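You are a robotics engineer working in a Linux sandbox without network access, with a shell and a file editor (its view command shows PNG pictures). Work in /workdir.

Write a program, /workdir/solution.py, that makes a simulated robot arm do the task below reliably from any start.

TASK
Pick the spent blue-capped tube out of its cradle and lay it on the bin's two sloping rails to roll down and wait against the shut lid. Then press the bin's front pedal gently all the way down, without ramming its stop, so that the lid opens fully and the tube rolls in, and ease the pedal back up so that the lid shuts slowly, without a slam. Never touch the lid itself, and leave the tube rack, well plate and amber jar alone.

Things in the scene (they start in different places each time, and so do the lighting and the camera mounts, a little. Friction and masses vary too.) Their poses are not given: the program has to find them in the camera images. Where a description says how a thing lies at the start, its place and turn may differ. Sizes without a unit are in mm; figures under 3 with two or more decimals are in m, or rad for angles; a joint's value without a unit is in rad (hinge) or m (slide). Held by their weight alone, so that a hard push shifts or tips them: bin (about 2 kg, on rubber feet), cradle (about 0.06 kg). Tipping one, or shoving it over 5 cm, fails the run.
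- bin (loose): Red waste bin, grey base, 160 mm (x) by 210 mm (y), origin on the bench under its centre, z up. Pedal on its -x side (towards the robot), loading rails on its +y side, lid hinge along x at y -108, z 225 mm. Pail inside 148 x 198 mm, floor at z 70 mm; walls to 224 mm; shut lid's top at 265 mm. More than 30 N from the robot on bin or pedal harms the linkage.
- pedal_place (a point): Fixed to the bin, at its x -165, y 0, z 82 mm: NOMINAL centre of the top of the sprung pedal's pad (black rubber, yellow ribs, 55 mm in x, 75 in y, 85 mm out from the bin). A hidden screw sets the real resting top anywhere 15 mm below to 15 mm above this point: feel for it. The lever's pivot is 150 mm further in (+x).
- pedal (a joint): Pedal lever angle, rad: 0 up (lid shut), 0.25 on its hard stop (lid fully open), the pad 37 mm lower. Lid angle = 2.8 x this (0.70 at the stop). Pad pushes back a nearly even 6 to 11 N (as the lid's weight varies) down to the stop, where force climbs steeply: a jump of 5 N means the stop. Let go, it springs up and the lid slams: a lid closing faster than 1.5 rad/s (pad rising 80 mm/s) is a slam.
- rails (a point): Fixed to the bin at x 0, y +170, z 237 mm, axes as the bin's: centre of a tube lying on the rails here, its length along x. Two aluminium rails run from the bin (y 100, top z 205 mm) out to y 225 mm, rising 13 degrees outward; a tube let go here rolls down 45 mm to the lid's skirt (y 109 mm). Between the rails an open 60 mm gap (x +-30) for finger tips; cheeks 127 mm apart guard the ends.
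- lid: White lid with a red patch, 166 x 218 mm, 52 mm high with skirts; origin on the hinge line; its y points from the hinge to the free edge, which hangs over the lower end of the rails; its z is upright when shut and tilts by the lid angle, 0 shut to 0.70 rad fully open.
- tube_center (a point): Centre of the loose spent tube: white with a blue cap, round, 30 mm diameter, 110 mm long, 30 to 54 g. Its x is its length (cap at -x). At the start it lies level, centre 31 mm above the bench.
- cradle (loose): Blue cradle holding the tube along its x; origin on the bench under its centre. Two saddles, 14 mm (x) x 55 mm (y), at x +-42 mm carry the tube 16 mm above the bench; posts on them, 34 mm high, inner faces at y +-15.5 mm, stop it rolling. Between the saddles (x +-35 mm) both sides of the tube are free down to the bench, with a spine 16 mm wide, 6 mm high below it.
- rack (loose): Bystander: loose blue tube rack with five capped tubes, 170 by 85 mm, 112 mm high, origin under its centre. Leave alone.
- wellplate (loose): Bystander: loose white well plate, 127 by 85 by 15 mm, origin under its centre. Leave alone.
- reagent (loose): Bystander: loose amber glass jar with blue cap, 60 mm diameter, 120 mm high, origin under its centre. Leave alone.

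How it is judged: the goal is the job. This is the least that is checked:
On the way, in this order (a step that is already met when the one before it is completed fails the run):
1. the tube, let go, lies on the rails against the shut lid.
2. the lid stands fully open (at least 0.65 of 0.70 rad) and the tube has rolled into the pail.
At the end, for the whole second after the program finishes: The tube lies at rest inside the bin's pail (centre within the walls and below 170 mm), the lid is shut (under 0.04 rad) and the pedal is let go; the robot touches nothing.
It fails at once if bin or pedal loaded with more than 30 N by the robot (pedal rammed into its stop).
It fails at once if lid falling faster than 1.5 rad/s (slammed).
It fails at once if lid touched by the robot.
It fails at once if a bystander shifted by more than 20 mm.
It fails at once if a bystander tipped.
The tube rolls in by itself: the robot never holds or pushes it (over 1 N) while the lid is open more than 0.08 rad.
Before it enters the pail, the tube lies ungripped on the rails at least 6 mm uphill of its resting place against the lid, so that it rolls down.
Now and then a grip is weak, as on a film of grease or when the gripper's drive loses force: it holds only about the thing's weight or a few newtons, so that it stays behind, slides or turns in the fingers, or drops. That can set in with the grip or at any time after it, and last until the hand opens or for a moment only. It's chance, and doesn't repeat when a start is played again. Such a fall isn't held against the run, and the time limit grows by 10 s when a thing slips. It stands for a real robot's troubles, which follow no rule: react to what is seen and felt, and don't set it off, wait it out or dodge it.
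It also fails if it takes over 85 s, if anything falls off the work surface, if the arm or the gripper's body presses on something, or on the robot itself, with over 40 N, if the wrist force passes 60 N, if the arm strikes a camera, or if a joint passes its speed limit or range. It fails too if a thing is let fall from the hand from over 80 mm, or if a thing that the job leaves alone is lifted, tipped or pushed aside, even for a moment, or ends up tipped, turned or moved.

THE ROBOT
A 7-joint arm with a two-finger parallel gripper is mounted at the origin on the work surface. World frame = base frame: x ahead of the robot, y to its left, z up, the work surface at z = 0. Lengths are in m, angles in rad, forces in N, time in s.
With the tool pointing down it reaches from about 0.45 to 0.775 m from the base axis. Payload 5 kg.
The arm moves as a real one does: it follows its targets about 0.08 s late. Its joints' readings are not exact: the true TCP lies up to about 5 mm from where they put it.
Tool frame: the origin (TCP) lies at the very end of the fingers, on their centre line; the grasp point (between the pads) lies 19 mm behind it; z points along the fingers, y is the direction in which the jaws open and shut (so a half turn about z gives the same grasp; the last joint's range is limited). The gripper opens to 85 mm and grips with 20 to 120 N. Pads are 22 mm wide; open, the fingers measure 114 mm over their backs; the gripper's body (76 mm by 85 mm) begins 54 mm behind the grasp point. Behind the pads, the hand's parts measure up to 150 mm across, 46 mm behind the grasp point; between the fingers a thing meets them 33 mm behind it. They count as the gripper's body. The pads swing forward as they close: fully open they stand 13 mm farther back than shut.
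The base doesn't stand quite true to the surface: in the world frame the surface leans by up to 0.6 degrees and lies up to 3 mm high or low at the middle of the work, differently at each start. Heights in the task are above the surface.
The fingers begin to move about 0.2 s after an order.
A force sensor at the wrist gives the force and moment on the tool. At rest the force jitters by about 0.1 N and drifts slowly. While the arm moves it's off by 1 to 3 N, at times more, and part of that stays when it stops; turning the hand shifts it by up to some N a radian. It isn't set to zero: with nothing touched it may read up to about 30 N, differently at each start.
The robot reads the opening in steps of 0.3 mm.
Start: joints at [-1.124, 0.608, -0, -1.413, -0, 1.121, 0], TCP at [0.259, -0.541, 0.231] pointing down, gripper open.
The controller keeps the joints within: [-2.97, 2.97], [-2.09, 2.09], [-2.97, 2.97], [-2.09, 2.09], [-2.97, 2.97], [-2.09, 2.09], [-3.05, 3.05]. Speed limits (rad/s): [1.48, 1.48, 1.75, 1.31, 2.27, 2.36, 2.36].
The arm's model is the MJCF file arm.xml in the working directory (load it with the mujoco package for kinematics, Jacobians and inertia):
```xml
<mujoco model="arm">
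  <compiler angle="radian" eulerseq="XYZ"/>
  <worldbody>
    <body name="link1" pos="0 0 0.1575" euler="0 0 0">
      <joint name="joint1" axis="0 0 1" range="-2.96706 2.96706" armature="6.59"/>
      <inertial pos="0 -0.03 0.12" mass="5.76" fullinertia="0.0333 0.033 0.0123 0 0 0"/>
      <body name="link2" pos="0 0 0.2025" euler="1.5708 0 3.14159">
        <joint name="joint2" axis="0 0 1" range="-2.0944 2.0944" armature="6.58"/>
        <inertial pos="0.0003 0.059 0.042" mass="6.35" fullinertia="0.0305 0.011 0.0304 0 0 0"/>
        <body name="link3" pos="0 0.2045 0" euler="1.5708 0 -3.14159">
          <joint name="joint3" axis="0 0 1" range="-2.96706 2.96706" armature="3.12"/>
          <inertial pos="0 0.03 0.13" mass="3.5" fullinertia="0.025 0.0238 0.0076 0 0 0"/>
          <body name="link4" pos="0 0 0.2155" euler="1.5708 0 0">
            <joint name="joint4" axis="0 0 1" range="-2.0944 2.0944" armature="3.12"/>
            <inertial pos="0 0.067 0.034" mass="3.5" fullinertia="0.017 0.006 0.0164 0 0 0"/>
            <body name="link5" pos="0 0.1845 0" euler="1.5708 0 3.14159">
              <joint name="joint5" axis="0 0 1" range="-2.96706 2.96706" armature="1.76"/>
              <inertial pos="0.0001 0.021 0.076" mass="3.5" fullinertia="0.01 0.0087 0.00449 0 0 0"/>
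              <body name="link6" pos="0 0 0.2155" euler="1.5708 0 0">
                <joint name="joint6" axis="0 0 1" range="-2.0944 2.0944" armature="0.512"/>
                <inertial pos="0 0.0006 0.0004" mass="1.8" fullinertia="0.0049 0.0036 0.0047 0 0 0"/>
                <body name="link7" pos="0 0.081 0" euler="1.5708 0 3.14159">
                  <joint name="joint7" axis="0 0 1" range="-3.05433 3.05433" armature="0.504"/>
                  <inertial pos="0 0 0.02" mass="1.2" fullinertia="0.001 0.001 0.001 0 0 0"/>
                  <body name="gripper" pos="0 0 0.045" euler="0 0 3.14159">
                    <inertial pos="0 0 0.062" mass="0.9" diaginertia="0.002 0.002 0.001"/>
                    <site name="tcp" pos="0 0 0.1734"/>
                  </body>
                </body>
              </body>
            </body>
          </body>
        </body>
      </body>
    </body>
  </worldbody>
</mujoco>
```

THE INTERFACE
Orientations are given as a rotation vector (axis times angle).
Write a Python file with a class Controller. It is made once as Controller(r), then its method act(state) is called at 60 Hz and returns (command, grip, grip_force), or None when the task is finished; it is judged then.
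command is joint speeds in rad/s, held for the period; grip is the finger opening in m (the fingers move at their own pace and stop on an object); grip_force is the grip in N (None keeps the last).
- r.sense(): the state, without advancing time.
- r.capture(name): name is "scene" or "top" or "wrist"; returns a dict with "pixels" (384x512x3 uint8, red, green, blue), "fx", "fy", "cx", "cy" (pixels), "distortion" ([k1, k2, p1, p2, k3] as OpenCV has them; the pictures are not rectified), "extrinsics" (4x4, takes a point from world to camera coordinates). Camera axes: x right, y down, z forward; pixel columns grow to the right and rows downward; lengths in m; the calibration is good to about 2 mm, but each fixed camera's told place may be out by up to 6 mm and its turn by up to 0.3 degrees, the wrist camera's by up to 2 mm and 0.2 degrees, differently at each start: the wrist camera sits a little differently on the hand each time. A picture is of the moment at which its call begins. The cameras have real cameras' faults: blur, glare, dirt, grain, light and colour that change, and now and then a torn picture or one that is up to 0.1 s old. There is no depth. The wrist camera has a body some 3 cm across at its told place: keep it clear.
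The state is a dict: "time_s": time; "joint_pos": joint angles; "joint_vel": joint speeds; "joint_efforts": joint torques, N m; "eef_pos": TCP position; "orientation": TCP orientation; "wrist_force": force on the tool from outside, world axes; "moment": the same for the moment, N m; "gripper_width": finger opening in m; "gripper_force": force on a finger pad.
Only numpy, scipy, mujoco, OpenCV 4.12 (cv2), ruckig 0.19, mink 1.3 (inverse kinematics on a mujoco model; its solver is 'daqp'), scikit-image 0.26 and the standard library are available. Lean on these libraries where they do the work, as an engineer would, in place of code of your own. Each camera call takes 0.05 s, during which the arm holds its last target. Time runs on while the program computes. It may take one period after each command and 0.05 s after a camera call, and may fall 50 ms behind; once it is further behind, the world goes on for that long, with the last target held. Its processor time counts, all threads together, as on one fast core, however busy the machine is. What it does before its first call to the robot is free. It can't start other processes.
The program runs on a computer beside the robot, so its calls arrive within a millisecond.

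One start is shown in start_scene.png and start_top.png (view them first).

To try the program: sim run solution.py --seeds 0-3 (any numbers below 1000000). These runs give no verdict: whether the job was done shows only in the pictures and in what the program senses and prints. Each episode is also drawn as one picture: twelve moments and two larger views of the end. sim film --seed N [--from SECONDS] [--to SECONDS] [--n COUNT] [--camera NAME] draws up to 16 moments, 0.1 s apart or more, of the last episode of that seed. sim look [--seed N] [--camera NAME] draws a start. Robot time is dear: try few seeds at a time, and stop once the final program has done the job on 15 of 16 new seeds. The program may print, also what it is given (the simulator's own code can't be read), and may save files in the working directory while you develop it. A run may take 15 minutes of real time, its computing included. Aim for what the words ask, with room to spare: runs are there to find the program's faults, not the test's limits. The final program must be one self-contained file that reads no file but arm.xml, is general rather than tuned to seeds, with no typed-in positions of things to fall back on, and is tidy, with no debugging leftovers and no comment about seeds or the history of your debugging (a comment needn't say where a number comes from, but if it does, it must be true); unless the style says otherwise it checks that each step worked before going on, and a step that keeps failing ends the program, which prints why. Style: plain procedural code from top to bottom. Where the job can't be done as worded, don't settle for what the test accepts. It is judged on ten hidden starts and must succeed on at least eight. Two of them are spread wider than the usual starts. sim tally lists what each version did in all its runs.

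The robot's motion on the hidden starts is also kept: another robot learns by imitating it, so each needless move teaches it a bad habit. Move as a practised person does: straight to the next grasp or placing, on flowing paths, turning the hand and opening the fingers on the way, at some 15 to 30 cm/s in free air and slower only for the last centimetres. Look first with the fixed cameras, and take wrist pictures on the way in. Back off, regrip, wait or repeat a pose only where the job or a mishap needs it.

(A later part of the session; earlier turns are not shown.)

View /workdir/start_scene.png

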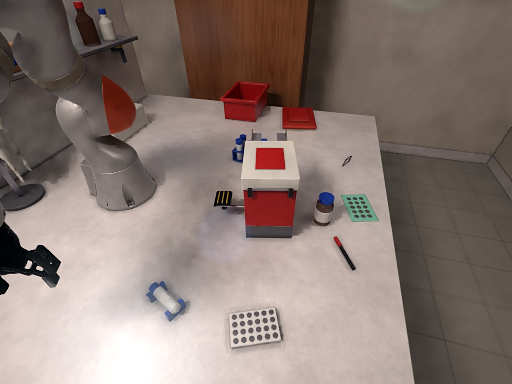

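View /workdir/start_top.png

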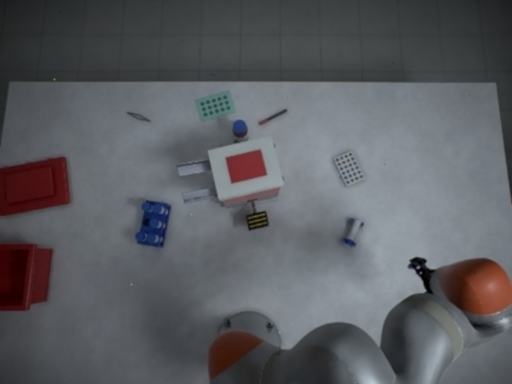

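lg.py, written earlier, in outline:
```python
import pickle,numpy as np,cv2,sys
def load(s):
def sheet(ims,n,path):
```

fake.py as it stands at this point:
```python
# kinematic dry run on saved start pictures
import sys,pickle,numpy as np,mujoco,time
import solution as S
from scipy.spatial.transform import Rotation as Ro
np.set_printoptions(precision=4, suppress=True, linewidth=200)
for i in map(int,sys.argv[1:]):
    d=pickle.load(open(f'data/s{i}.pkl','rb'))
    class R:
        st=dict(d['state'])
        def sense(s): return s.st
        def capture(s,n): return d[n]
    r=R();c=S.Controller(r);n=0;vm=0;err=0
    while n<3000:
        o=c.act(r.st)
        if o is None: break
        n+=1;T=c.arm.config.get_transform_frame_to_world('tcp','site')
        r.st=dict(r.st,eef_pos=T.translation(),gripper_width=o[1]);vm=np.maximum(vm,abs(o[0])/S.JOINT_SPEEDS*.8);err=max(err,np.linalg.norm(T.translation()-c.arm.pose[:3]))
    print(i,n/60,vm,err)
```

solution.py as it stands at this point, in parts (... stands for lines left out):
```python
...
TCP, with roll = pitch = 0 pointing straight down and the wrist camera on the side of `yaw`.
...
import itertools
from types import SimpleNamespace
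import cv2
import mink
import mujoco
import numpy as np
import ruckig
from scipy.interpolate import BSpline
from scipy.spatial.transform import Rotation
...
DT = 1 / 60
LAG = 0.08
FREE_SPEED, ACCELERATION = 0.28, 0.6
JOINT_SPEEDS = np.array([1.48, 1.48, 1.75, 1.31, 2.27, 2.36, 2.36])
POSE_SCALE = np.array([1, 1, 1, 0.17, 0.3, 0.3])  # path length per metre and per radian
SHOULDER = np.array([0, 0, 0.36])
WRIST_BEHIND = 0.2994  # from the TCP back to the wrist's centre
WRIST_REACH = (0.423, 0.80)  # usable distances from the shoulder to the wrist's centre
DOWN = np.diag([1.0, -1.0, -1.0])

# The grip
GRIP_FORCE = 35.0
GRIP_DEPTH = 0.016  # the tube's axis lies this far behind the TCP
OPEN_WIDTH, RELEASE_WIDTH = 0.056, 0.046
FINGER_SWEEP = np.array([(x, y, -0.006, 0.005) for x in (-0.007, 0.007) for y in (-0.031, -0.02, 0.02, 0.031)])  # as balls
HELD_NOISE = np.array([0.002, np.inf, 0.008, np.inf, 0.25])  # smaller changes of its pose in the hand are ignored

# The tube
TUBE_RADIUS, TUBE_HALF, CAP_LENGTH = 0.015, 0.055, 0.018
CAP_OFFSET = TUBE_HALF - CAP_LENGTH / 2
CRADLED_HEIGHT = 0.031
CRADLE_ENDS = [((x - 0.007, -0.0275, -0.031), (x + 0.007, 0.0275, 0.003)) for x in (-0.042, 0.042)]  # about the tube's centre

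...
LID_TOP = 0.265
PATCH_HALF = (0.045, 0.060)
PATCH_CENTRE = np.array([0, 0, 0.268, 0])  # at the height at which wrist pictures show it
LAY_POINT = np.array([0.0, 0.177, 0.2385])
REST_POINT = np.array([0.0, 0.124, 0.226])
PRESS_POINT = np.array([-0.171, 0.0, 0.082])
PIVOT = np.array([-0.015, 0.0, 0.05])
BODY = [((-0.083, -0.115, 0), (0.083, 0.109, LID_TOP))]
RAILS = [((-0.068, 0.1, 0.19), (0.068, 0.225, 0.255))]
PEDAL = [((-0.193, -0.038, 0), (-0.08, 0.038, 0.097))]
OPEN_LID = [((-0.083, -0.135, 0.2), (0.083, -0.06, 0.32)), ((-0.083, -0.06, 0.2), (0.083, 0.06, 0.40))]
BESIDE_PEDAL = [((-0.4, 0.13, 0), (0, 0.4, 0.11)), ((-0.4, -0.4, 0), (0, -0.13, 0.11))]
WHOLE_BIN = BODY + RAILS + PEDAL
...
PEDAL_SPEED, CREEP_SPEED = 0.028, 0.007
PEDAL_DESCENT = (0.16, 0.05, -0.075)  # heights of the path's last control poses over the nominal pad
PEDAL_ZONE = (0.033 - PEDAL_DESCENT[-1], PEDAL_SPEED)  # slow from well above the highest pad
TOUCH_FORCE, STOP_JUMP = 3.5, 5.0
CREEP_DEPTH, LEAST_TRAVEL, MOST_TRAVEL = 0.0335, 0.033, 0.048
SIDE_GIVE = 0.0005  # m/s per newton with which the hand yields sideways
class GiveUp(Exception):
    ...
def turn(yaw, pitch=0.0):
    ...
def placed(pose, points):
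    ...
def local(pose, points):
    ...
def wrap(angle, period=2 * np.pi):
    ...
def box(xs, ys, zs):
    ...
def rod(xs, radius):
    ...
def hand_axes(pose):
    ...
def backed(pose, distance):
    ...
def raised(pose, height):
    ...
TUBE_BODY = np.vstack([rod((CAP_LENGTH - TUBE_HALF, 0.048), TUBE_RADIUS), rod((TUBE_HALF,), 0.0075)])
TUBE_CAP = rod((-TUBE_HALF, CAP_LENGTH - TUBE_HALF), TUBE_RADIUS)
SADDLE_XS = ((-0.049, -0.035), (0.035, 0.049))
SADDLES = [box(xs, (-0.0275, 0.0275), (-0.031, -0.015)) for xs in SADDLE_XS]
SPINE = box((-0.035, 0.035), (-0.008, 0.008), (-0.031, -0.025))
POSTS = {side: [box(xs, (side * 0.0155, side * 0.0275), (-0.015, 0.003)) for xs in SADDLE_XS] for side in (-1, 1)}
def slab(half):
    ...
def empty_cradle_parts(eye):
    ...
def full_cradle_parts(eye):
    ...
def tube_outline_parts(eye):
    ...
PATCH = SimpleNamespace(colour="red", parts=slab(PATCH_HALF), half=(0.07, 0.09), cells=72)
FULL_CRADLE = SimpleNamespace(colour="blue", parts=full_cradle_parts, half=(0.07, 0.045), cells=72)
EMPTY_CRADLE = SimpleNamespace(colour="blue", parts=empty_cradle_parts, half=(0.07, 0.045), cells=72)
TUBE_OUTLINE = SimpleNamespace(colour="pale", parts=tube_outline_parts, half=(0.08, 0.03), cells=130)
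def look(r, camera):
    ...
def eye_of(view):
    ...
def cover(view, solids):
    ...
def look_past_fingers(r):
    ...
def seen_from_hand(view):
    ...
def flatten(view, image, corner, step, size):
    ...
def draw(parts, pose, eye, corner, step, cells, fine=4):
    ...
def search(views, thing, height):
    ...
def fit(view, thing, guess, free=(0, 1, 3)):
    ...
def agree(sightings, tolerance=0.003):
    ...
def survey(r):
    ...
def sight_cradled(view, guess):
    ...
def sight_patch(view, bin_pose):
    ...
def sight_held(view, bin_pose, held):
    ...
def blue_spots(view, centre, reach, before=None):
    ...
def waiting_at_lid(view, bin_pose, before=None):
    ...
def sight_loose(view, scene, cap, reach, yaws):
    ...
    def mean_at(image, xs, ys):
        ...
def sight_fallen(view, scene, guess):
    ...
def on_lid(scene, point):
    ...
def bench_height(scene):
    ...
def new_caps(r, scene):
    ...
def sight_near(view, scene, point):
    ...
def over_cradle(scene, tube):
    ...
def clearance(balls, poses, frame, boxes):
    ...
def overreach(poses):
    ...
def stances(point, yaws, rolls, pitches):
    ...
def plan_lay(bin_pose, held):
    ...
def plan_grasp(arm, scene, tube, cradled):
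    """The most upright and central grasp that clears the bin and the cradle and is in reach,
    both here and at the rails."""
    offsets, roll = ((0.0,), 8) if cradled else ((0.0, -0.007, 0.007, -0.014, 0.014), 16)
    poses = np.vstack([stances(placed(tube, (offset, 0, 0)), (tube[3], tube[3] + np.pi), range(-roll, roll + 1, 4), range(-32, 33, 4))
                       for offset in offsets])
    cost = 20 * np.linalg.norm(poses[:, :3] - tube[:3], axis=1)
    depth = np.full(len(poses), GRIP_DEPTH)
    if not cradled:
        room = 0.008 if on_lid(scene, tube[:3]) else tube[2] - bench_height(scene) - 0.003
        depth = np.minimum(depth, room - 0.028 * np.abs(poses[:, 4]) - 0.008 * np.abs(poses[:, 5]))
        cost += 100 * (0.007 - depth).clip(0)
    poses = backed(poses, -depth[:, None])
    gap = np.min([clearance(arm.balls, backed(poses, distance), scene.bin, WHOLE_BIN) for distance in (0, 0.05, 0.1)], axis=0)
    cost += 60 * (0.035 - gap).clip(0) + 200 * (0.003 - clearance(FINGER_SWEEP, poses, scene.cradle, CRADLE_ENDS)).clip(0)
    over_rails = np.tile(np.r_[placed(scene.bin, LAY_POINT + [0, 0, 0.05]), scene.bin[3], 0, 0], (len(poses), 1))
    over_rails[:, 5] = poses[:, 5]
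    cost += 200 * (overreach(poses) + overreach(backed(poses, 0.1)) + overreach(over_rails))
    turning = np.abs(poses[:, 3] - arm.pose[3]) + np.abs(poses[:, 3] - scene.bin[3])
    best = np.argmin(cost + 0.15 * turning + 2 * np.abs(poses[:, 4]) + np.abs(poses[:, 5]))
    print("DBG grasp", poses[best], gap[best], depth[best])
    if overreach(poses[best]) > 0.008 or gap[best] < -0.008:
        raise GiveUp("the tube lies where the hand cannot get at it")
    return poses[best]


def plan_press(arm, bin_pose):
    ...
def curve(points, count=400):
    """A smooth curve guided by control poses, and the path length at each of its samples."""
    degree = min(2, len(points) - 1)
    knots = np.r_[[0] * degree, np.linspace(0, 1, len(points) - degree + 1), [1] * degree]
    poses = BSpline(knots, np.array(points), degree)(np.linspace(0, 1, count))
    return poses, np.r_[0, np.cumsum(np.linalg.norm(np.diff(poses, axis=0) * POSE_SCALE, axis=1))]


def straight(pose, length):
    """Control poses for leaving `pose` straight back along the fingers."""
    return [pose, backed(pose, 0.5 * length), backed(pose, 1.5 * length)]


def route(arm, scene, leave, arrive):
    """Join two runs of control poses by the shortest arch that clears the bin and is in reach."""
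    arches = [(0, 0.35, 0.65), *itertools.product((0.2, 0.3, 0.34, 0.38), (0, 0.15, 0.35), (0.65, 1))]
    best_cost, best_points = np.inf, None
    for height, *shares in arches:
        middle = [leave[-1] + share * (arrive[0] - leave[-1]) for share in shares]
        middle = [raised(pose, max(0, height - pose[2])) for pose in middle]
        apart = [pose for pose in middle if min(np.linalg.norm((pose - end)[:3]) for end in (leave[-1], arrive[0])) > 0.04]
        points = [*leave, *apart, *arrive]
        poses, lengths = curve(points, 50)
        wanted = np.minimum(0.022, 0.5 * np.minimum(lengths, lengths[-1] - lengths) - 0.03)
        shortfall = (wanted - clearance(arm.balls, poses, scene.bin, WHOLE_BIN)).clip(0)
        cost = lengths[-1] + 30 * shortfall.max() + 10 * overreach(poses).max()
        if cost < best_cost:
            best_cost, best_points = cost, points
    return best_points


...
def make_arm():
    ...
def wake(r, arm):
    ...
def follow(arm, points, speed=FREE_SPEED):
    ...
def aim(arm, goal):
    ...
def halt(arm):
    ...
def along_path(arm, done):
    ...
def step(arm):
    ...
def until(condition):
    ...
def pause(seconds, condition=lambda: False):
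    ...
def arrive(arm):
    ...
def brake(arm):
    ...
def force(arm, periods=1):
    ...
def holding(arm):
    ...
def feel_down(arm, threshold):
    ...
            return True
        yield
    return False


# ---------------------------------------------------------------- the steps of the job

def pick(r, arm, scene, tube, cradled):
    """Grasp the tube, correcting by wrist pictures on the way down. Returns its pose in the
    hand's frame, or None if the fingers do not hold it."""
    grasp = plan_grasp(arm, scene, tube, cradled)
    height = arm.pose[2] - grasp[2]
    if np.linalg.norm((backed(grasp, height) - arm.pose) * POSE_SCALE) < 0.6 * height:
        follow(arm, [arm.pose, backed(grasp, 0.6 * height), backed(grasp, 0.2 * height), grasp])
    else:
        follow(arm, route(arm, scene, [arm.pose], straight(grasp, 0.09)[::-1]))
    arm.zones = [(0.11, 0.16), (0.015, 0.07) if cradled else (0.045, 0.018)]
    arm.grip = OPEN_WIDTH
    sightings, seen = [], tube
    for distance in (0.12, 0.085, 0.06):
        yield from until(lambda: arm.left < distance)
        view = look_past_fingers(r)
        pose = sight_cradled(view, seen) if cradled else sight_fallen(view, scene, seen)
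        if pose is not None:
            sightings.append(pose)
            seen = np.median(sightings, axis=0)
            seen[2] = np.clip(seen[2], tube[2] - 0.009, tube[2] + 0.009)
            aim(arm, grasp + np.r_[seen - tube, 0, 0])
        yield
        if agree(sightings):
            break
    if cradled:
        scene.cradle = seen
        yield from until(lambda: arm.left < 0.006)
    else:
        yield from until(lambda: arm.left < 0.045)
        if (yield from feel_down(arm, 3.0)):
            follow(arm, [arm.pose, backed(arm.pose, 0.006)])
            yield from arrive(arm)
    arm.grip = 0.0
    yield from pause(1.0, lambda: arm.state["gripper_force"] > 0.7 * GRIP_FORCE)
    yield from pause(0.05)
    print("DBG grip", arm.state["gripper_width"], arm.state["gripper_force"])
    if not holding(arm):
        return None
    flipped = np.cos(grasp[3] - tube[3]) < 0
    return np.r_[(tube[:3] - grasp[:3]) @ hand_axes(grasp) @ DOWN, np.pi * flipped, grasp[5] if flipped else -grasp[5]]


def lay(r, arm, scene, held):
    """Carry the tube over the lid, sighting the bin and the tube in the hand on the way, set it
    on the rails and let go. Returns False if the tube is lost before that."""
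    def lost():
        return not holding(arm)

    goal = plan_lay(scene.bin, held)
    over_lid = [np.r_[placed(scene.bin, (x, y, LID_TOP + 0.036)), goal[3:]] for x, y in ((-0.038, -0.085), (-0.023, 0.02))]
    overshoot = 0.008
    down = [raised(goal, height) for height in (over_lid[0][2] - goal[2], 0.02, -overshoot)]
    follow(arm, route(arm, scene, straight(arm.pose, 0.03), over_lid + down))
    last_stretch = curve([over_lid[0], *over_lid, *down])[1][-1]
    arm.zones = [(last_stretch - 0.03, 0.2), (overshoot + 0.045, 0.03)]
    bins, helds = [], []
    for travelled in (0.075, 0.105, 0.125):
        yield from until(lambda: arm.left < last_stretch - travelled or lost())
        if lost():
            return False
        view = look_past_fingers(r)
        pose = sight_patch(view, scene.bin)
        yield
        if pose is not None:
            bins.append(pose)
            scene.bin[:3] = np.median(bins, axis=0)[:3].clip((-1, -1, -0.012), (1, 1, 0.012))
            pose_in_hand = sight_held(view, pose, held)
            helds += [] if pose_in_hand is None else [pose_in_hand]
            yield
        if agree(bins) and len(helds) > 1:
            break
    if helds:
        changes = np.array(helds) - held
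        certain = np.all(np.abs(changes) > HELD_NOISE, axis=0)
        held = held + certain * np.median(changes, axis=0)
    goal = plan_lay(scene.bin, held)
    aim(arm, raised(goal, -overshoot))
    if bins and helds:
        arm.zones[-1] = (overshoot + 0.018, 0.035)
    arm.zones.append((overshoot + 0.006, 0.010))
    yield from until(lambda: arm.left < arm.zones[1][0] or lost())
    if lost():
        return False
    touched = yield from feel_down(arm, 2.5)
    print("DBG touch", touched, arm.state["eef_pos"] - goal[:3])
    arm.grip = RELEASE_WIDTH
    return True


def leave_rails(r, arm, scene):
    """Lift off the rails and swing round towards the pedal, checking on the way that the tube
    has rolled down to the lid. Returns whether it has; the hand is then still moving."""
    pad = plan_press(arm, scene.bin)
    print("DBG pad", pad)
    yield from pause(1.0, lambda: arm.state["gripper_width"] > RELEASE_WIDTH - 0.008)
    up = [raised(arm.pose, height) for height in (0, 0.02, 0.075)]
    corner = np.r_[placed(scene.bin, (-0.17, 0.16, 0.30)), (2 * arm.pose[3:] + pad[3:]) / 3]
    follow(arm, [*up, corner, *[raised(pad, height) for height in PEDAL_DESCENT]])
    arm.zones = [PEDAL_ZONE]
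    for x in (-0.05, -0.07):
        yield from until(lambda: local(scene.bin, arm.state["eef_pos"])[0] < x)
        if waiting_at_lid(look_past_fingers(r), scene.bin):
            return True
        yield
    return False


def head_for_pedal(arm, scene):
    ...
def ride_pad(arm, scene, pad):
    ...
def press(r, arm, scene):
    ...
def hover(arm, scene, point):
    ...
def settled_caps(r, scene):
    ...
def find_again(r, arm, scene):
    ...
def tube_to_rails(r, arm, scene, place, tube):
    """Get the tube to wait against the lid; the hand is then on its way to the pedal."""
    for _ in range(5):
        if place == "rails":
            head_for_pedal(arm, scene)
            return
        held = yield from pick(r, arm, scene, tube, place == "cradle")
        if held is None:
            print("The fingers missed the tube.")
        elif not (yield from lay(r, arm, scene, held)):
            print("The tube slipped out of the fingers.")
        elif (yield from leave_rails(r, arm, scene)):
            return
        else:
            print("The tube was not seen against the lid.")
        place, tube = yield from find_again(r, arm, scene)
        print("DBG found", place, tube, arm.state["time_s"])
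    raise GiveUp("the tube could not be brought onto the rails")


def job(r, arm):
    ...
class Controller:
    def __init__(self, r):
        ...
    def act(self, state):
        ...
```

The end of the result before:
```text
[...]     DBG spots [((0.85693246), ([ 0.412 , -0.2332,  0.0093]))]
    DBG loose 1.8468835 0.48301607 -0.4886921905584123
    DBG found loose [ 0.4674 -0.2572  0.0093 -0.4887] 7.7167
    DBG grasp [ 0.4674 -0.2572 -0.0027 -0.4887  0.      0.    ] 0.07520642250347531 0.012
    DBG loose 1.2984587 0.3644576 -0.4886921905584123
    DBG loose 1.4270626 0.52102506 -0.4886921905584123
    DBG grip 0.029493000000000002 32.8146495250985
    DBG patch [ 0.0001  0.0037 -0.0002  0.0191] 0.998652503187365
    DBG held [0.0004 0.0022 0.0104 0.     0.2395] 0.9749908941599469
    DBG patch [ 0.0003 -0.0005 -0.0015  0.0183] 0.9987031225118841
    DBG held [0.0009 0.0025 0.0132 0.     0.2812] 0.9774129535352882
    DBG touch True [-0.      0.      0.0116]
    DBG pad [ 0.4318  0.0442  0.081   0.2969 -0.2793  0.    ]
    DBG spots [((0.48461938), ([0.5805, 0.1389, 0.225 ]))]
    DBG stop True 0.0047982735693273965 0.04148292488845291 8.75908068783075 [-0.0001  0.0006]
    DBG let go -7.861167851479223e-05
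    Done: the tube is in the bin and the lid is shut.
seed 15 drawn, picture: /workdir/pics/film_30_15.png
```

```bash
cd /workdir; python lg.py 15; cat > wk.py <<'E'
from lg import *
import glob
for s in sys.argv[1:]:
    c,T=load(s);g=np.array([(x[0]['time_s'],x[0]['gripper_force'],x[0]['gripper_width'],x[3]) for x in T])
    h=(g[:,2]>.025)&(g[:,2]<.031)&(g[:,3]==0)&(g[:,1]>0);w=h&(g[:,1]<28)
    print(s,'weak ticks',w.sum(),np.median(g[w,1]).round(1) if w.sum()>4 else '',g[w,0][[1,-1]] if w.sum()>4 else '', 'grip at',g[h,0][0])
E
python wk.py 0 1 2 3 4 5 6 7 8 9 10 11 12 13 14 15
```

View /workdir/pics/plot.png

```text
0 weak ticks 1   grip at 3.9083
1 weak ticks 1   grip at 2.9417
2 weak ticks 1   grip at 3.3667
3 weak ticks 1   grip at 3.2333
4 weak ticks 1   grip at 3.5833
5 weak ticks 290 20.5 [3.1333 8.0333] grip at 2.8333
6 weak ticks 1   grip at 3.1333
7 weak ticks 1   grip at 2.9583
8 weak ticks 1   grip at 2.5417
9 weak ticks 308 6.7 [3.2833 8.4833] grip at 3.0333
10 weak ticks 1   grip at 3.175
11 weak ticks 316 14.4 [ 6.3333 11.9333] grip at 3.0333
12 weak ticks 3   grip at 3.3667
13 weak ticks 1   grip at 3.4917
14 weak ticks 1   grip at 3.55
15 weak ticks 39 11.7 [ 2.95 12.  ] grip at 2.7
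```

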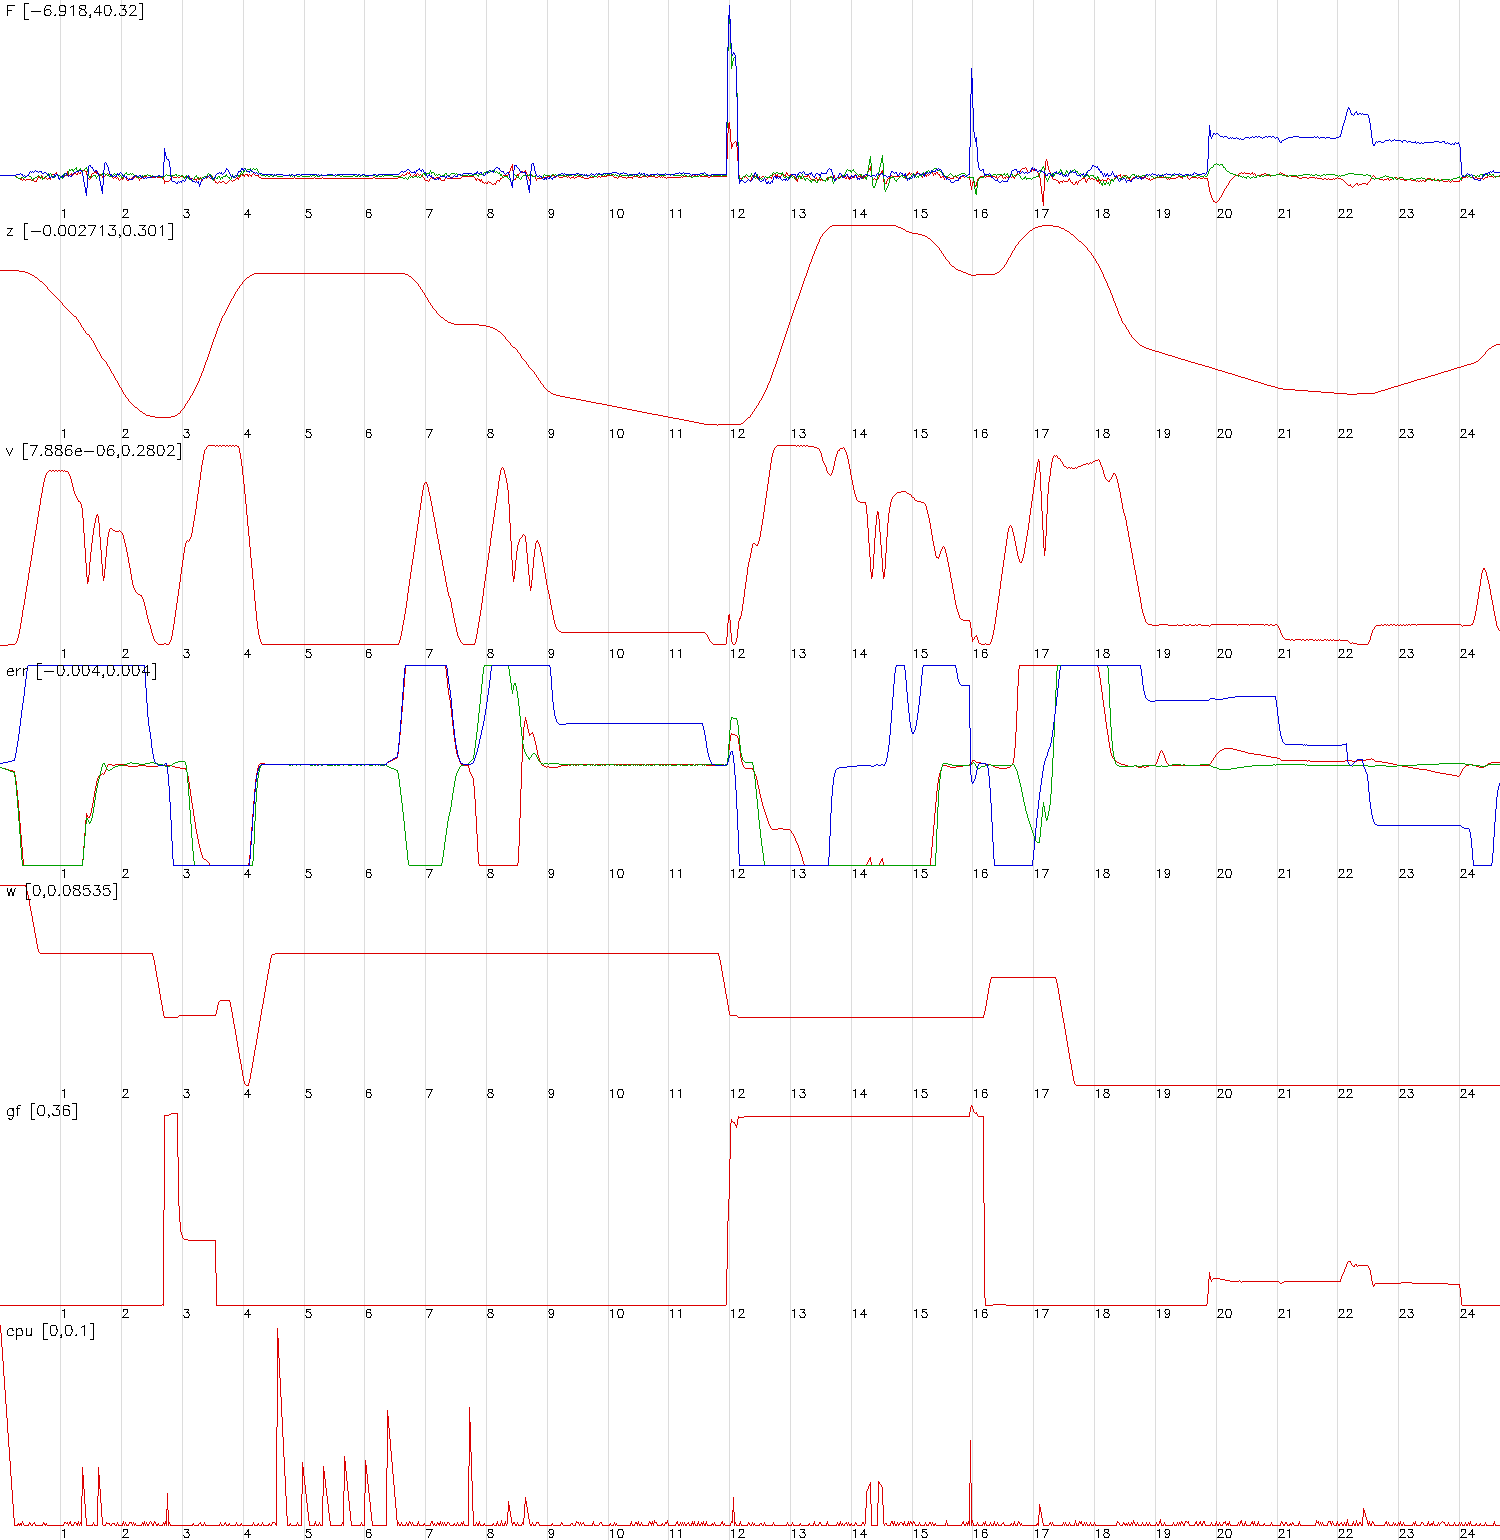

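```bash
cd /workdir; python - <<'E'
exec(open('ed.py').read())
a=s.index("def pick(");b=s.index("def leave_rails(")
s=s[:a]+'''def pick(r, arm, scene, tube, cradled):
    """Grasp the tube, correcting by wrist pictures on the way down. Returns its pose in the
    hand's frame, or None if the fingers do not hold it."""
    grasp = plan_grasp(arm, scene, tube, cradled)
    on_bench = tube[2] - bench_height(scene) < TUBE_RADIUS + 0.002 and not cradled
    end = backed(grasp, -0.014 * on_bench)  # the bench's height is found by touch
    height = arm.pose[2] - grasp[2]
    if np.linalg.norm((backed(grasp, height) - arm.pose) * POSE_SCALE) < 0.6 * height:
        follow(arm, [arm.pose, backed(grasp, 0.6 * height), backed(grasp, 0.2 * height), end])
    else:
        follow(arm, route(arm, scene, [arm.pose], [backed(grasp, 0.135), backed(grasp, 0.045), end]))
    arm.zones = [(0.11, 0.16), (0.015, 0.07) if cradled else (0.04, 0.018)]
    arm.grip = OPEN_WIDTH
    sightings, seen = [], tube
    for distance in (0.12, 0.085, 0.06):
        yield from until(lambda: arm.left < distance)
        view = look_past_fingers(r)
        pose = sight_cradled(view, seen) if cradled else sight_fallen(view, scene, seen)
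        if pose is not None:
            sightings.append(pose)
            seen = np.median(sightings, axis=0)
            seen[2] = np.clip(seen[2], tube[2] - 0.009, tube[2] + 0.009)
            aim(arm, end + np.r_[seen - tube, 0, 0])
        yield
        if agree(sightings):
            break
    if cradled:
        scene.cradle = seen
        yield from until(lambda: arm.left < 0.006)
    else:
        yield from until(lambda: arm.left < 0.04)
        if (yield from feel_down(arm, 3.0)):
            follow(arm, [arm.pose, backed(arm.pose, 0.006)])  # room for the pads' forward swing
            yield from arrive(arm)
    arm.grip = 0.0
    yield from pause(1.0, lambda: arm.state["gripper_force"] > 0.7 * GRIP_FORCE)
    yield from pause(0.05)
    print("DBG grip", arm.state["gripper_width"], arm.state["gripper_force"])
    if not holding(arm):
        return None
    flipped = np.cos(grasp[3] - tube[3]) < 0
    return np.r_[(tube[:3] - grasp[:3]) @ hand_axes(grasp) @ DOWN, np.pi * flipped, grasp[5] if flipped else -grasp[5]]


def revise_held(held, sightings):
    """The tube's pose in the hand after the sightings, and how much deeper than that it seems
    to sit. Depth and tilt are hard to tell apart in a picture, so only a clear tilt is adopted."""
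    changes = np.array(sightings) - held
    change = np.median(changes, axis=0)
    if len(changes) > 1 and (np.all(changes[:, 4] > 0.3) or np.all(changes[:, 4] < -0.3)):
        return held + change, 0.01
    return held + [change[0], 0, 0, 0, 0], change[2] - 0.035 * change[4] * np.cos(held[3])


def lay(r, arm, scene, held, cradled):
    """Carry the tube over the lid, sighting the bin and the tube in the hand on the way, set it
    on the rails and let go. Returns False if the tube is lost before that."""
    goal = plan_lay(scene.bin, held)
    over_lid = [np.r_[placed(scene.bin, (x, y, LID_TOP + 0.038)), goal[3:]] for x, y in ((-0.038, -0.085), (-0.023, 0.02))]
    down = [raised(goal, height) for height in (over_lid[0][2] - goal[2], 0.02, -0.008)]
    follow(arm, route(arm, scene, [backed(arm.pose, distance) for distance in (0, 0.025, 0.075)], over_lid + down))
    last_stretch = curve(over_lid + down)[1][-1]
    arm.zones = [(last_stretch - 0.04, 0.2), (0.04, 0.03)]
    bins, helds = [], []
    for travelled in (0.075, 0.105, 0.125):
        yield from until(lambda: arm.left < last_stretch - travelled or not holding(arm))
        if not holding(arm):
            return False
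        view = look_past_fingers(r)
        bin_pose = sight_patch(view, scene.bin)
        yield
        if bin_pose is not None:
            bins.append(bin_pose)
            scene.bin[:3] = np.median(bins, axis=0)[:3].clip((-1, -1, -0.012), (1, 1, 0.012))
            tube = sight_held(view, bin_pose, held)
            if tube is not None:
                helds.append(tube)
            yield
        if agree(bins) and len(helds) > 1:
            break
    held, deeper = revise_held(held, helds) if helds else (held, 0.0)
    sure = cradled and len(helds) > 0 and abs(deeper) < 0.008
    below, above = (0.008, 0.008) if sure else (0.008 + np.clip(deeper, 0, 0.015), 0.025)
    goal = plan_lay(scene.bin, held)
    aim(arm, raised(goal, -below))
    arm.zones[-1] = (below + above, 0.012)
    yield from until(lambda: arm.left < below + above or not holding(arm))
    if not holding(arm):
        return False
    touched = yield from feel_down(arm, 2.0)
    print("DBG touch", touched, sure, deeper, arm.state["eef_pos"] - goal[:3])
    arm.grip = RELEASE_WIDTH
    return True


'''+s[b:]
rep("lay(r, arm, scene, held)):","lay(r, arm, scene, held, place == \"cradle\")):")
a=s.index("def straight(");b=s.index("def route(");s=s[:a]+s[b:]
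rep("HELD_NOISE = np.array([0.002, np.inf, 0.008, np.inf, 0.25])  # smaller changes of its pose in the hand are ignored\n","")
rep("""    offsets, roll = ((0.0,), 8) if cradled else ((0.0, -0.007, 0.007, -0.014, 0.014), 16)
    poses = np.vstack([stances(placed(tube, (offset, 0, 0)), (tube[3], tube[3] + np.pi), range(-roll, roll + 1, 4), range(-32, 33, 4))
                       for offset in offsets])
    cost = 20 * np.linalg.norm(poses[:, :3] - tube[:3], axis=1)
""","""    offsets, skews, roll = ([0], [0], 8) if cradled else ([-0.014, -0.007, 0, 0.007, 0.014], [-0.35, 0, 0.35], 16)
    yaws = [tube[3] + skew + flip for skew in skews for flip in (0, np.pi)]
    rolls, pitches = range(-roll, roll + 1, 4), range(-32, 33, 4)
    poses = np.vstack([stances(placed(tube, (offset, 0, 0)), yaws, rolls, pitches) for offset in offsets])
    cost = 20 * np.linalg.norm(poses[:, :3] - tube[:3], axis=1) + 2 * np.abs(wrap(poses[:, 3] - tube[3], np.pi))
""")
rep("< 2.6]","< 2.85]")
save()
E
cat > fake.py <<'E'
# kinematic dry run with perfect perception over wide random starts
import sys,pickle,numpy as np,io,contextlib
import solution as S
from types import SimpleNamespace as N
from scipy.spatial.transform import Rotation as Ro
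np.set_printoptions(precision=3, suppress=True, linewidth=220)
d=pickle.load(open('data/s0.pkl','rb'))
S.look_past_fingers=lambda r:None
S.sight_cradled=lambda v,g:g.copy();S.sight_patch=lambda v,b:b.copy();S.sight_held=lambda v,b,h:h.copy()
S.waiting_at_lid=lambda v,b,before=None:before is None
lk=S.look;S.look=lambda r,c:lk(r,c) if c=='wrist' else None
bad=0
for i in range(int(sys.argv[1]),int(sys.argv[2])):
    g=np.random.default_rng(i)
    b=np.array([g.uniform(.57,.72),g.uniform(-.19,.19),0,g.uniform(-.4,.4)])
    while 1:
        c=np.array([g.uniform(.3,.62),g.uniform(-.56,-.2),.031,g.uniform(-1.4,1.4)]);l=S.local(b,c[:3])
        if .45<np.hypot(*c[:2])<.775 and np.hypot(max(abs(l[0])-.08,0),max(-l[1]-.105,0))>.095 and l[1]<-.13:break
    S.survey=lambda r:N(bin=b.copy(),cradle=c.copy(),start_views={'top':1})
    class R:
        st=dict(d['state'])
        def sense(s): return s.st
        def capture(s,n): return d[n]
    r=R();C=S.Controller(r);A=C.arm;n=0;vm=0;err=0;top=.082+g.uniform(-.015,.015);P=[];Q=[];dep=[];f=io.StringIO();w=.085
    with contextlib.redirect_stdout(f):
      while n<3000:
        o=C.act(r.st)
        if o is None: break
        n+=1;T=A.config.get_transform_frame_to_world('tcp','site');p=T.translation();l=S.local(b,p);F=np.zeros(3);e=0
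        if abs(l[0]+.17)<.03 and abs(l[1])<.04 and l[2]<top: e=top-l[2];F[2]=8+max(0,e-.04)*1e4
        if abs(l[0])<.03 and abs(l[1]-.177)<.02: F[2]=max(0,.2225-l[2])*1e4
        r.st=dict(r.st,eef_pos=p,gripper_width=max(o[1],.029),gripper_force=35,wrist_force=F);vm=max(vm,A.strain)
        err=max(err,np.linalg.norm(p-A.pose[:3]),.2*Ro.from_matrix(T.rotation().as_matrix().T@S.hand_axes(A.pose)).magnitude());P.append(A.pose);Q.append(A.config.q.copy());dep.append(e)
    P=np.array(P);Q=np.array(Q);dep=np.array(dep)
    if n<10: print(i,f.getvalue());continue
    g1=S.clearance(A.balls,P,b,S.BODY);g2=S.clearance(A.balls,P[dep>.01],b,S.OPEN_LID).min() if (dep>.01).any() else -1
    g3=S.clearance(A.balls[6:],P,b,S.WHOLE_BIN).min()
    lean=np.degrees(np.arccos(np.cos(P[-1,4])*np.cos(P[-1,5])))
    print(i,b,c,f't{n/60:.1f} v{vm:.2f} err{err*1e3:.1f} gap{g1.min()*1e3:.0f}@{g1.argmin()/60:.1f} open{g2*1e3:.0f} g3 {g3*1e3:.0f} lean{lean:.0f} padr{np.hypot(*P[-1,:2]):.3f}',abs(Q).max(0)[2:],f.getvalue().split('\n')[-2][:8])
E
OMP_NUM_THREADS=1 python fake.py 0 50
```

```text
0 [ 0.666 -0.087  0.    -0.367] [ 0.494 -0.297  0.031  0.122] t14.7 v0.71 err0.0 gap11@6.8 open27 g3 6 lean8 padr0.507 [0.    1.952 0.078 1.492 0.664] Done: th
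1 [ 0.647  0.171  0.    -0.285] [ 0.604 -0.448  0.031 -0.215] t15.7 v0.71 err0.0 gap11@7.7 open27 g3 3 lean8 padr0.530 [0.    1.876 0.069 1.529 0.765] Done: th
2 [ 0.609 -0.077  0.     0.251] [ 0.329 -0.344  0.031  0.64 ] t15.4 v0.65 err0.0 gap11@6.8 open26 g3 -16 lean8 padr0.459 [0.    2.015 0.317 1.275 1.447] Done: th
3 [ 0.583 -0.1    0.     0.241] [ 0.486 -0.526  0.031 -0.187] t15.0 v0.71 err0.1 gap11@6.7 open33 g3 -7 lean9 padr0.440 [0.    2.065 0.371 1.25  2.061] Done: th
4 [0.711 0.004 0.    0.381] [ 0.326 -0.341  0.031 -0.346] t14.8 v0.70 err0.0 gap11@7.0 open27 g3 2 lean8 padr0.556 [0.    1.916 0.221 1.445 1.263] Done: th
5 [0.691 0.117 0.    0.012] [ 0.391 -0.541  0.031 -0.327] t15.9 v0.72 err0.0 gap11@7.4 open27 g3 -9 lean8 padr0.532 [0.    1.861 0.113 1.542 0.617] Done: th
6 [ 0.651 -0.06   0.    -0.105] [ 0.42  -0.205  0.031  0.372] t14.9 v0.70 err0.0 gap11@6.9 open27 g3 -1 lean8 padr0.482 [0.    2.004 0.197 1.372 0.825] Done: th
7 [0.664 0.151 0.    0.221] [ 0.372 -0.452  0.031  1.046] t16.7 v0.71 err0.0 gap11@7.9 open26 g3 -21 lean8 padr0.510 [0.    1.912 0.194 1.424 1.928] Done: th
8 [ 0.619  0.185  0.    -0.145] [ 0.552 -0.247  0.031 -0.305] t15.6 v0.71 err0.0 gap11@4.5 open27 g3 -8 lean8 padr0.496 [0.    1.973 0.04  1.504 0.655] Done: th
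9 [ 0.701 -0.081  0.     0.083] [ 0.549 -0.302  0.031  1.163] t15.2 v0.70 err0.0 gap11@7.3 open27 g3 4 lean8 padr0.539 [0.    1.817 0.209 1.414 1.475] Done: th
10 [ 0.713 -0.111  0.     0.263] [ 0.348 -0.375  0.031 -1.019] t14.7 v0.70 err0.0 gap11@6.7 open27 g3 -1 lean8 padr0.570 [0.    1.795 0.217 1.475 1.307] Done: th
11 [ 0.589 -0.     0.     0.081] [ 0.309 -0.507  0.031  1.199] t16.2 v0.73 err2.0 gap11@7.1 open31 g3 -29 lean29 padr0.419 [0.    2.079 0.892 1.253 2.277] Done: th
12 [ 0.608  0.17   0.    -0.249] [ 0.357 -0.434  0.031 -0.754] t15.2 v0.71 err0.0 gap11@7.1 open27 g3 -2 lean8 padr0.490 [0.    1.993 0.076 1.493 0.731] Done: th
13 [0.7   0.135 0.    0.249] [ 0.384 -0.532  0.031  1.25 ] t15.9 v0.72 err0.0 gap11@7.7 open27 g3 -3 lean8 padr0.542 [0.    1.818 0.18  1.477 0.945] Done: th
14 [ 0.695 -0.053  0.     0.162] [ 0.575 -0.329  0.031  0.135] t14.9 v0.70 err0.0 gap11@6.9 open27 g3 1 lean8 padr0.532 [0.    1.83  0.222 1.403 1.091] Done: th
15 [ 0.674  0.12   0.    -0.124] [ 0.314 -0.354  0.031 -0.991] t15.2 v0.72 err0.0 gap11@7.0 open27 g3 -0 lean8 padr0.524 [0.    1.918 0.046 1.566 0.526] Done: th
16 [ 0.655 -0.026  0.    -0.325] [ 0.411 -0.336  0.031 -1.339] t14.5 v0.71 err0.0 gap11@6.6 open27 g3 5 lean8 padr0.494 [0.    1.989 0.056 1.469 0.654] Done: th
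17 [ 0.697 -0.129  0.     0.046] [ 0.418 -0.483  0.031 -0.32 ] t14.9 v0.70 err0.0 gap11@6.5 open27 g3 -9 lean8 padr0.543 [0.    1.789 0.218 1.422 1.07 ] Done: th
18 [ 0.63   0.083  0.    -0.175] [ 0.506 -0.352  0.031 -0.069] t15.7 v0.70 err0.0 gap11@7.0 open26 g3 -18 lean8 padr0.475 [0.    2.032 0.055 1.427 0.546] Done: th
19 [ 0.633  0.162  0.    -0.181] [ 0.319 -0.448  0.031  0.611] t15.8 v0.71 err0.0 gap11@7.7 open27 g3 2 lean8 padr0.503 [0.    1.959 0.039 1.524 1.563] Done: th
20 [ 0.612 -0.015  0.    -0.303] [ 0.467 -0.413  0.031 -1.199] t15.2 v0.70 err0.0 gap10@3.8 open27 g3 -19 lean9 padr0.450 [0.    2.054 0.381 1.371 0.531] Done: th
21 [0.687 0.04  0.    0.168] [ 0.329 -0.333  0.031  1.346] t15.6 v0.70 err0.0 gap11@7.2 open27 g3 -9 lean8 padr0.519 [0.    1.928 0.212 1.404 1.003] Done: th
22 [ 0.625 -0.114  0.    -0.329] [ 0.509 -0.395  0.031  1.365] t14.7 v0.70 err0.0 gap11@4.0 open27 g3 4 lean8 padr0.467 [0.    2.062 0.142 1.378 1.117] Done: th
23 [ 0.674  0.054  0.    -0.297] [ 0.336 -0.325  0.031  0.99 ] t16.0 v0.72 err0.0 gap11@7.3 open26 g3 -16 lean8 padr0.521 [0.    1.929 0.032 1.577 1.384] Done: th
24 [ 0.62  -0.036  0.     0.06 ] [ 0.462 -0.357  0.031  0.195] t14.7 v0.64 err0.0 gap11@4.0 open28 g3 2 lean14 padr0.451 [0.    2.038 0.538 1.288 0.853] Done: th
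25 [ 0.594 -0.19   0.    -0.227] [ 0.418 -0.559  0.031 -0.859] t14.1 v0.66 err0.0 gap11@6.3 open28 g3 6 lean14 padr0.454 [0.    2.044 0.542 1.299 0.558] Done: th
26 [ 0.644 -0.101  0.    -0.346] [ 0.503 -0.499  0.031  0.152] t15.4 v0.70 err0.0 gap10@4.0 open26 g3 -16 lean8 padr0.485 [0.    2.    0.122 1.425 0.934] Done: th
27 [ 0.675 -0.071  0.    -0.303] [ 0.404 -0.225  0.031  0.811] t16.1 v0.72 err0.0 gap11@7.3 open26 g3 -21 lean8 padr0.512 [0.    1.946 0.107 1.495 1.319] Done: th
28 [0.698 0.146 0.    0.213] [ 0.31  -0.542  0.031 -0.478] t15.3 v0.71 err0.0 gap11@7.4 open27 g3 5 lean8 padr0.542 [0.    1.829 0.161 1.5   0.711] Done: th
29 [0.578 0.002 0.    0.015] [ 0.385 -0.513  0.031 -1.342] t15.4 v0.68 err0.0 gap11@6.8 open17 g3 -20 lean32 padr0.407 [0.    2.047 0.84  1.251 2.083] Done: th
30 [ 0.605 -0.027  0.    -0.326] [ 0.49  -0.278  0.031  1.029] t15.7 v0.62 err0.0 gap11@7.2 open38 g3 -13 lean13 padr0.444 [0.    2.051 0.524 1.36  1.596] Done: th
31 [ 0.705 -0.164  0.     0.138] [ 0.316 -0.496  0.031  1.34 ] t15.2 v0.70 err0.0 gap11@6.8 open26 g3 -12 lean8 padr0.568 [0.    1.689 0.22  1.474 1.243] Done: th
32 [ 0.594  0.027  0.    -0.098] [ 0.403 -0.313  0.031  1.322] t14.8 v0.70 err0.0 gap11@6.9 open35 g3 2 lean20 padr0.426 [0.    2.068 0.67  1.307 2.08 ] Done: th
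33 [0.637 0.026 0.    0.326] [ 0.381 -0.348  0.031 -0.394] t14.7 v0.70 err0.0 gap11@6.7 open27 g3 1 lean8 padr0.475 [0.    1.99  0.275 1.301 1.233] Done: th
34 [ 0.571  0.141  0.    -0.206] [ 0.508 -0.386  0.031  0.808] t15.5 v0.69 err0.0 gap11@7.7 open29 g3 5 lean9 padr0.440 [0.    2.064 0.349 1.371 1.457] Done: th
35 [ 0.621 -0.016  0.     0.348] [ 0.445 -0.233  0.031  0.87 ] t14.8 v0.66 err0.0 gap11@7.1 open27 g3 6 lean8 padr0.466 [0.    2.008 0.285 1.284 1.373] Done: th
36 [ 0.597 -0.039  0.     0.315] [ 0.429 -0.314  0.031  0.031] t14.8 v0.63 err0.0 gap11@6.7 open27 g3 -6 lean8 padr0.444 [0.    2.062 0.322 1.255 1.429] Done: th
37 [ 0.676  0.061  0.    -0.345] [ 0.525 -0.445  0.031 -0.14 ] t15.0 v0.71 err0.0 gap11@7.2 open28 g3 8 lean8 padr0.528 [0.    1.889 0.056 1.5   0.669] Done: th
38 [ 0.643 -0.095  0.     0.176] [ 0.567 -0.381  0.031 -0.173] t14.9 v0.70 err0.0 gap11@6.7 open27 g3 -7 lean8 padr0.491 [0.    1.936 0.271 1.352 1.273] Done: th
39 [ 0.645  0.015  0.    -0.291] [ 0.398 -0.351  0.031  0.816] t15.9 v0.71 err0.0 gap10@4.4 open26 g3 -17 lean8 padr0.486 [0.    2.001 0.048 1.455 1.539] Done: th
40 [0.679 0.073 0.    0.354] [ 0.452 -0.438  0.031  0.285] t15.2 v0.70 err0.0 gap11@7.2 open27 g3 0 lean8 padr0.519 [0.    1.866 0.233 1.374 1.117] Done: th
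41 [ 0.713  0.102  0.    -0.299] [ 0.565 -0.254  0.031 -0.421] t15.4 v0.72 err0.0 gap10@7.1 open27 g3 -6 lean8 padr0.570 [0.    1.749 0.137 1.422 0.713] Done: th
42 [ 0.686 -0.023  0.     0.287] [ 0.523 -0.526  0.031  1.332] t15.3 v0.70 err0.0 gap11@7.4 open27 g3 1 lean8 padr0.527 [0.    1.833 0.236 1.387 1.218] Done: th
43 [ 0.668 -0.173  0.    -0.384] [ 0.541 -0.465  0.031 -0.224] t15.0 v0.71 err0.0 gap11@6.6 open27 g3 -8 lean8 padr0.521 [0.    1.894 0.128 1.497 0.494] Done: th
44 [ 0.588 -0.092  0.    -0.075] [ 0.352 -0.438  0.031  0.498] t15.0 v0.72 err0.0 gap11@6.7 open28 g3 -13 lean28 padr0.425 [0.    2.064 0.865 1.262 1.68 ] Done: th
45 [0.656 0.011 0.    0.211] [ 0.56  -0.376  0.031  0.782] t15.1 v0.70 err0.0 gap11@7.2 open27 g3 2 lean8 padr0.489 [0.    1.963 0.247 1.325 1.374] Done: th
46 [ 0.706 -0.161  0.    -0.182] [ 0.501 -0.281  0.031  0.032] t14.7 v0.70 err0.0 gap10@6.8 open27 g3 1 lean8 padr0.553 [0.    1.805 0.294 1.156 0.861] Done: th
47 [ 0.681  0.096  0.    -0.028] [ 0.357 -0.29   0.031  0.82 ] t15.8 v0.71 err0.0 gap11@7.5 open27 g3 -5 lean8 padr0.520 [0.    1.951 0.11  1.509 1.502] Done: th
48 [0.628 0.036 0.    0.011] [ 0.522 -0.325  0.031  1.017] t15.6 v0.70 err0.0 gap11@7.4 open31 g3 -4 lean8 padr0.458 [0.    2.065 0.246 1.339 1.568] Done: th
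49 [ 0.624  0.035  0.    -0.086] [ 0.5   -0.324  0.031 -1.362] t14.8 v0.70 err0.0 gap11@6.9 open28 g3 1 lean9 padr0.457 [0.    2.067 0.325 1.358 0.787] Done: th
```

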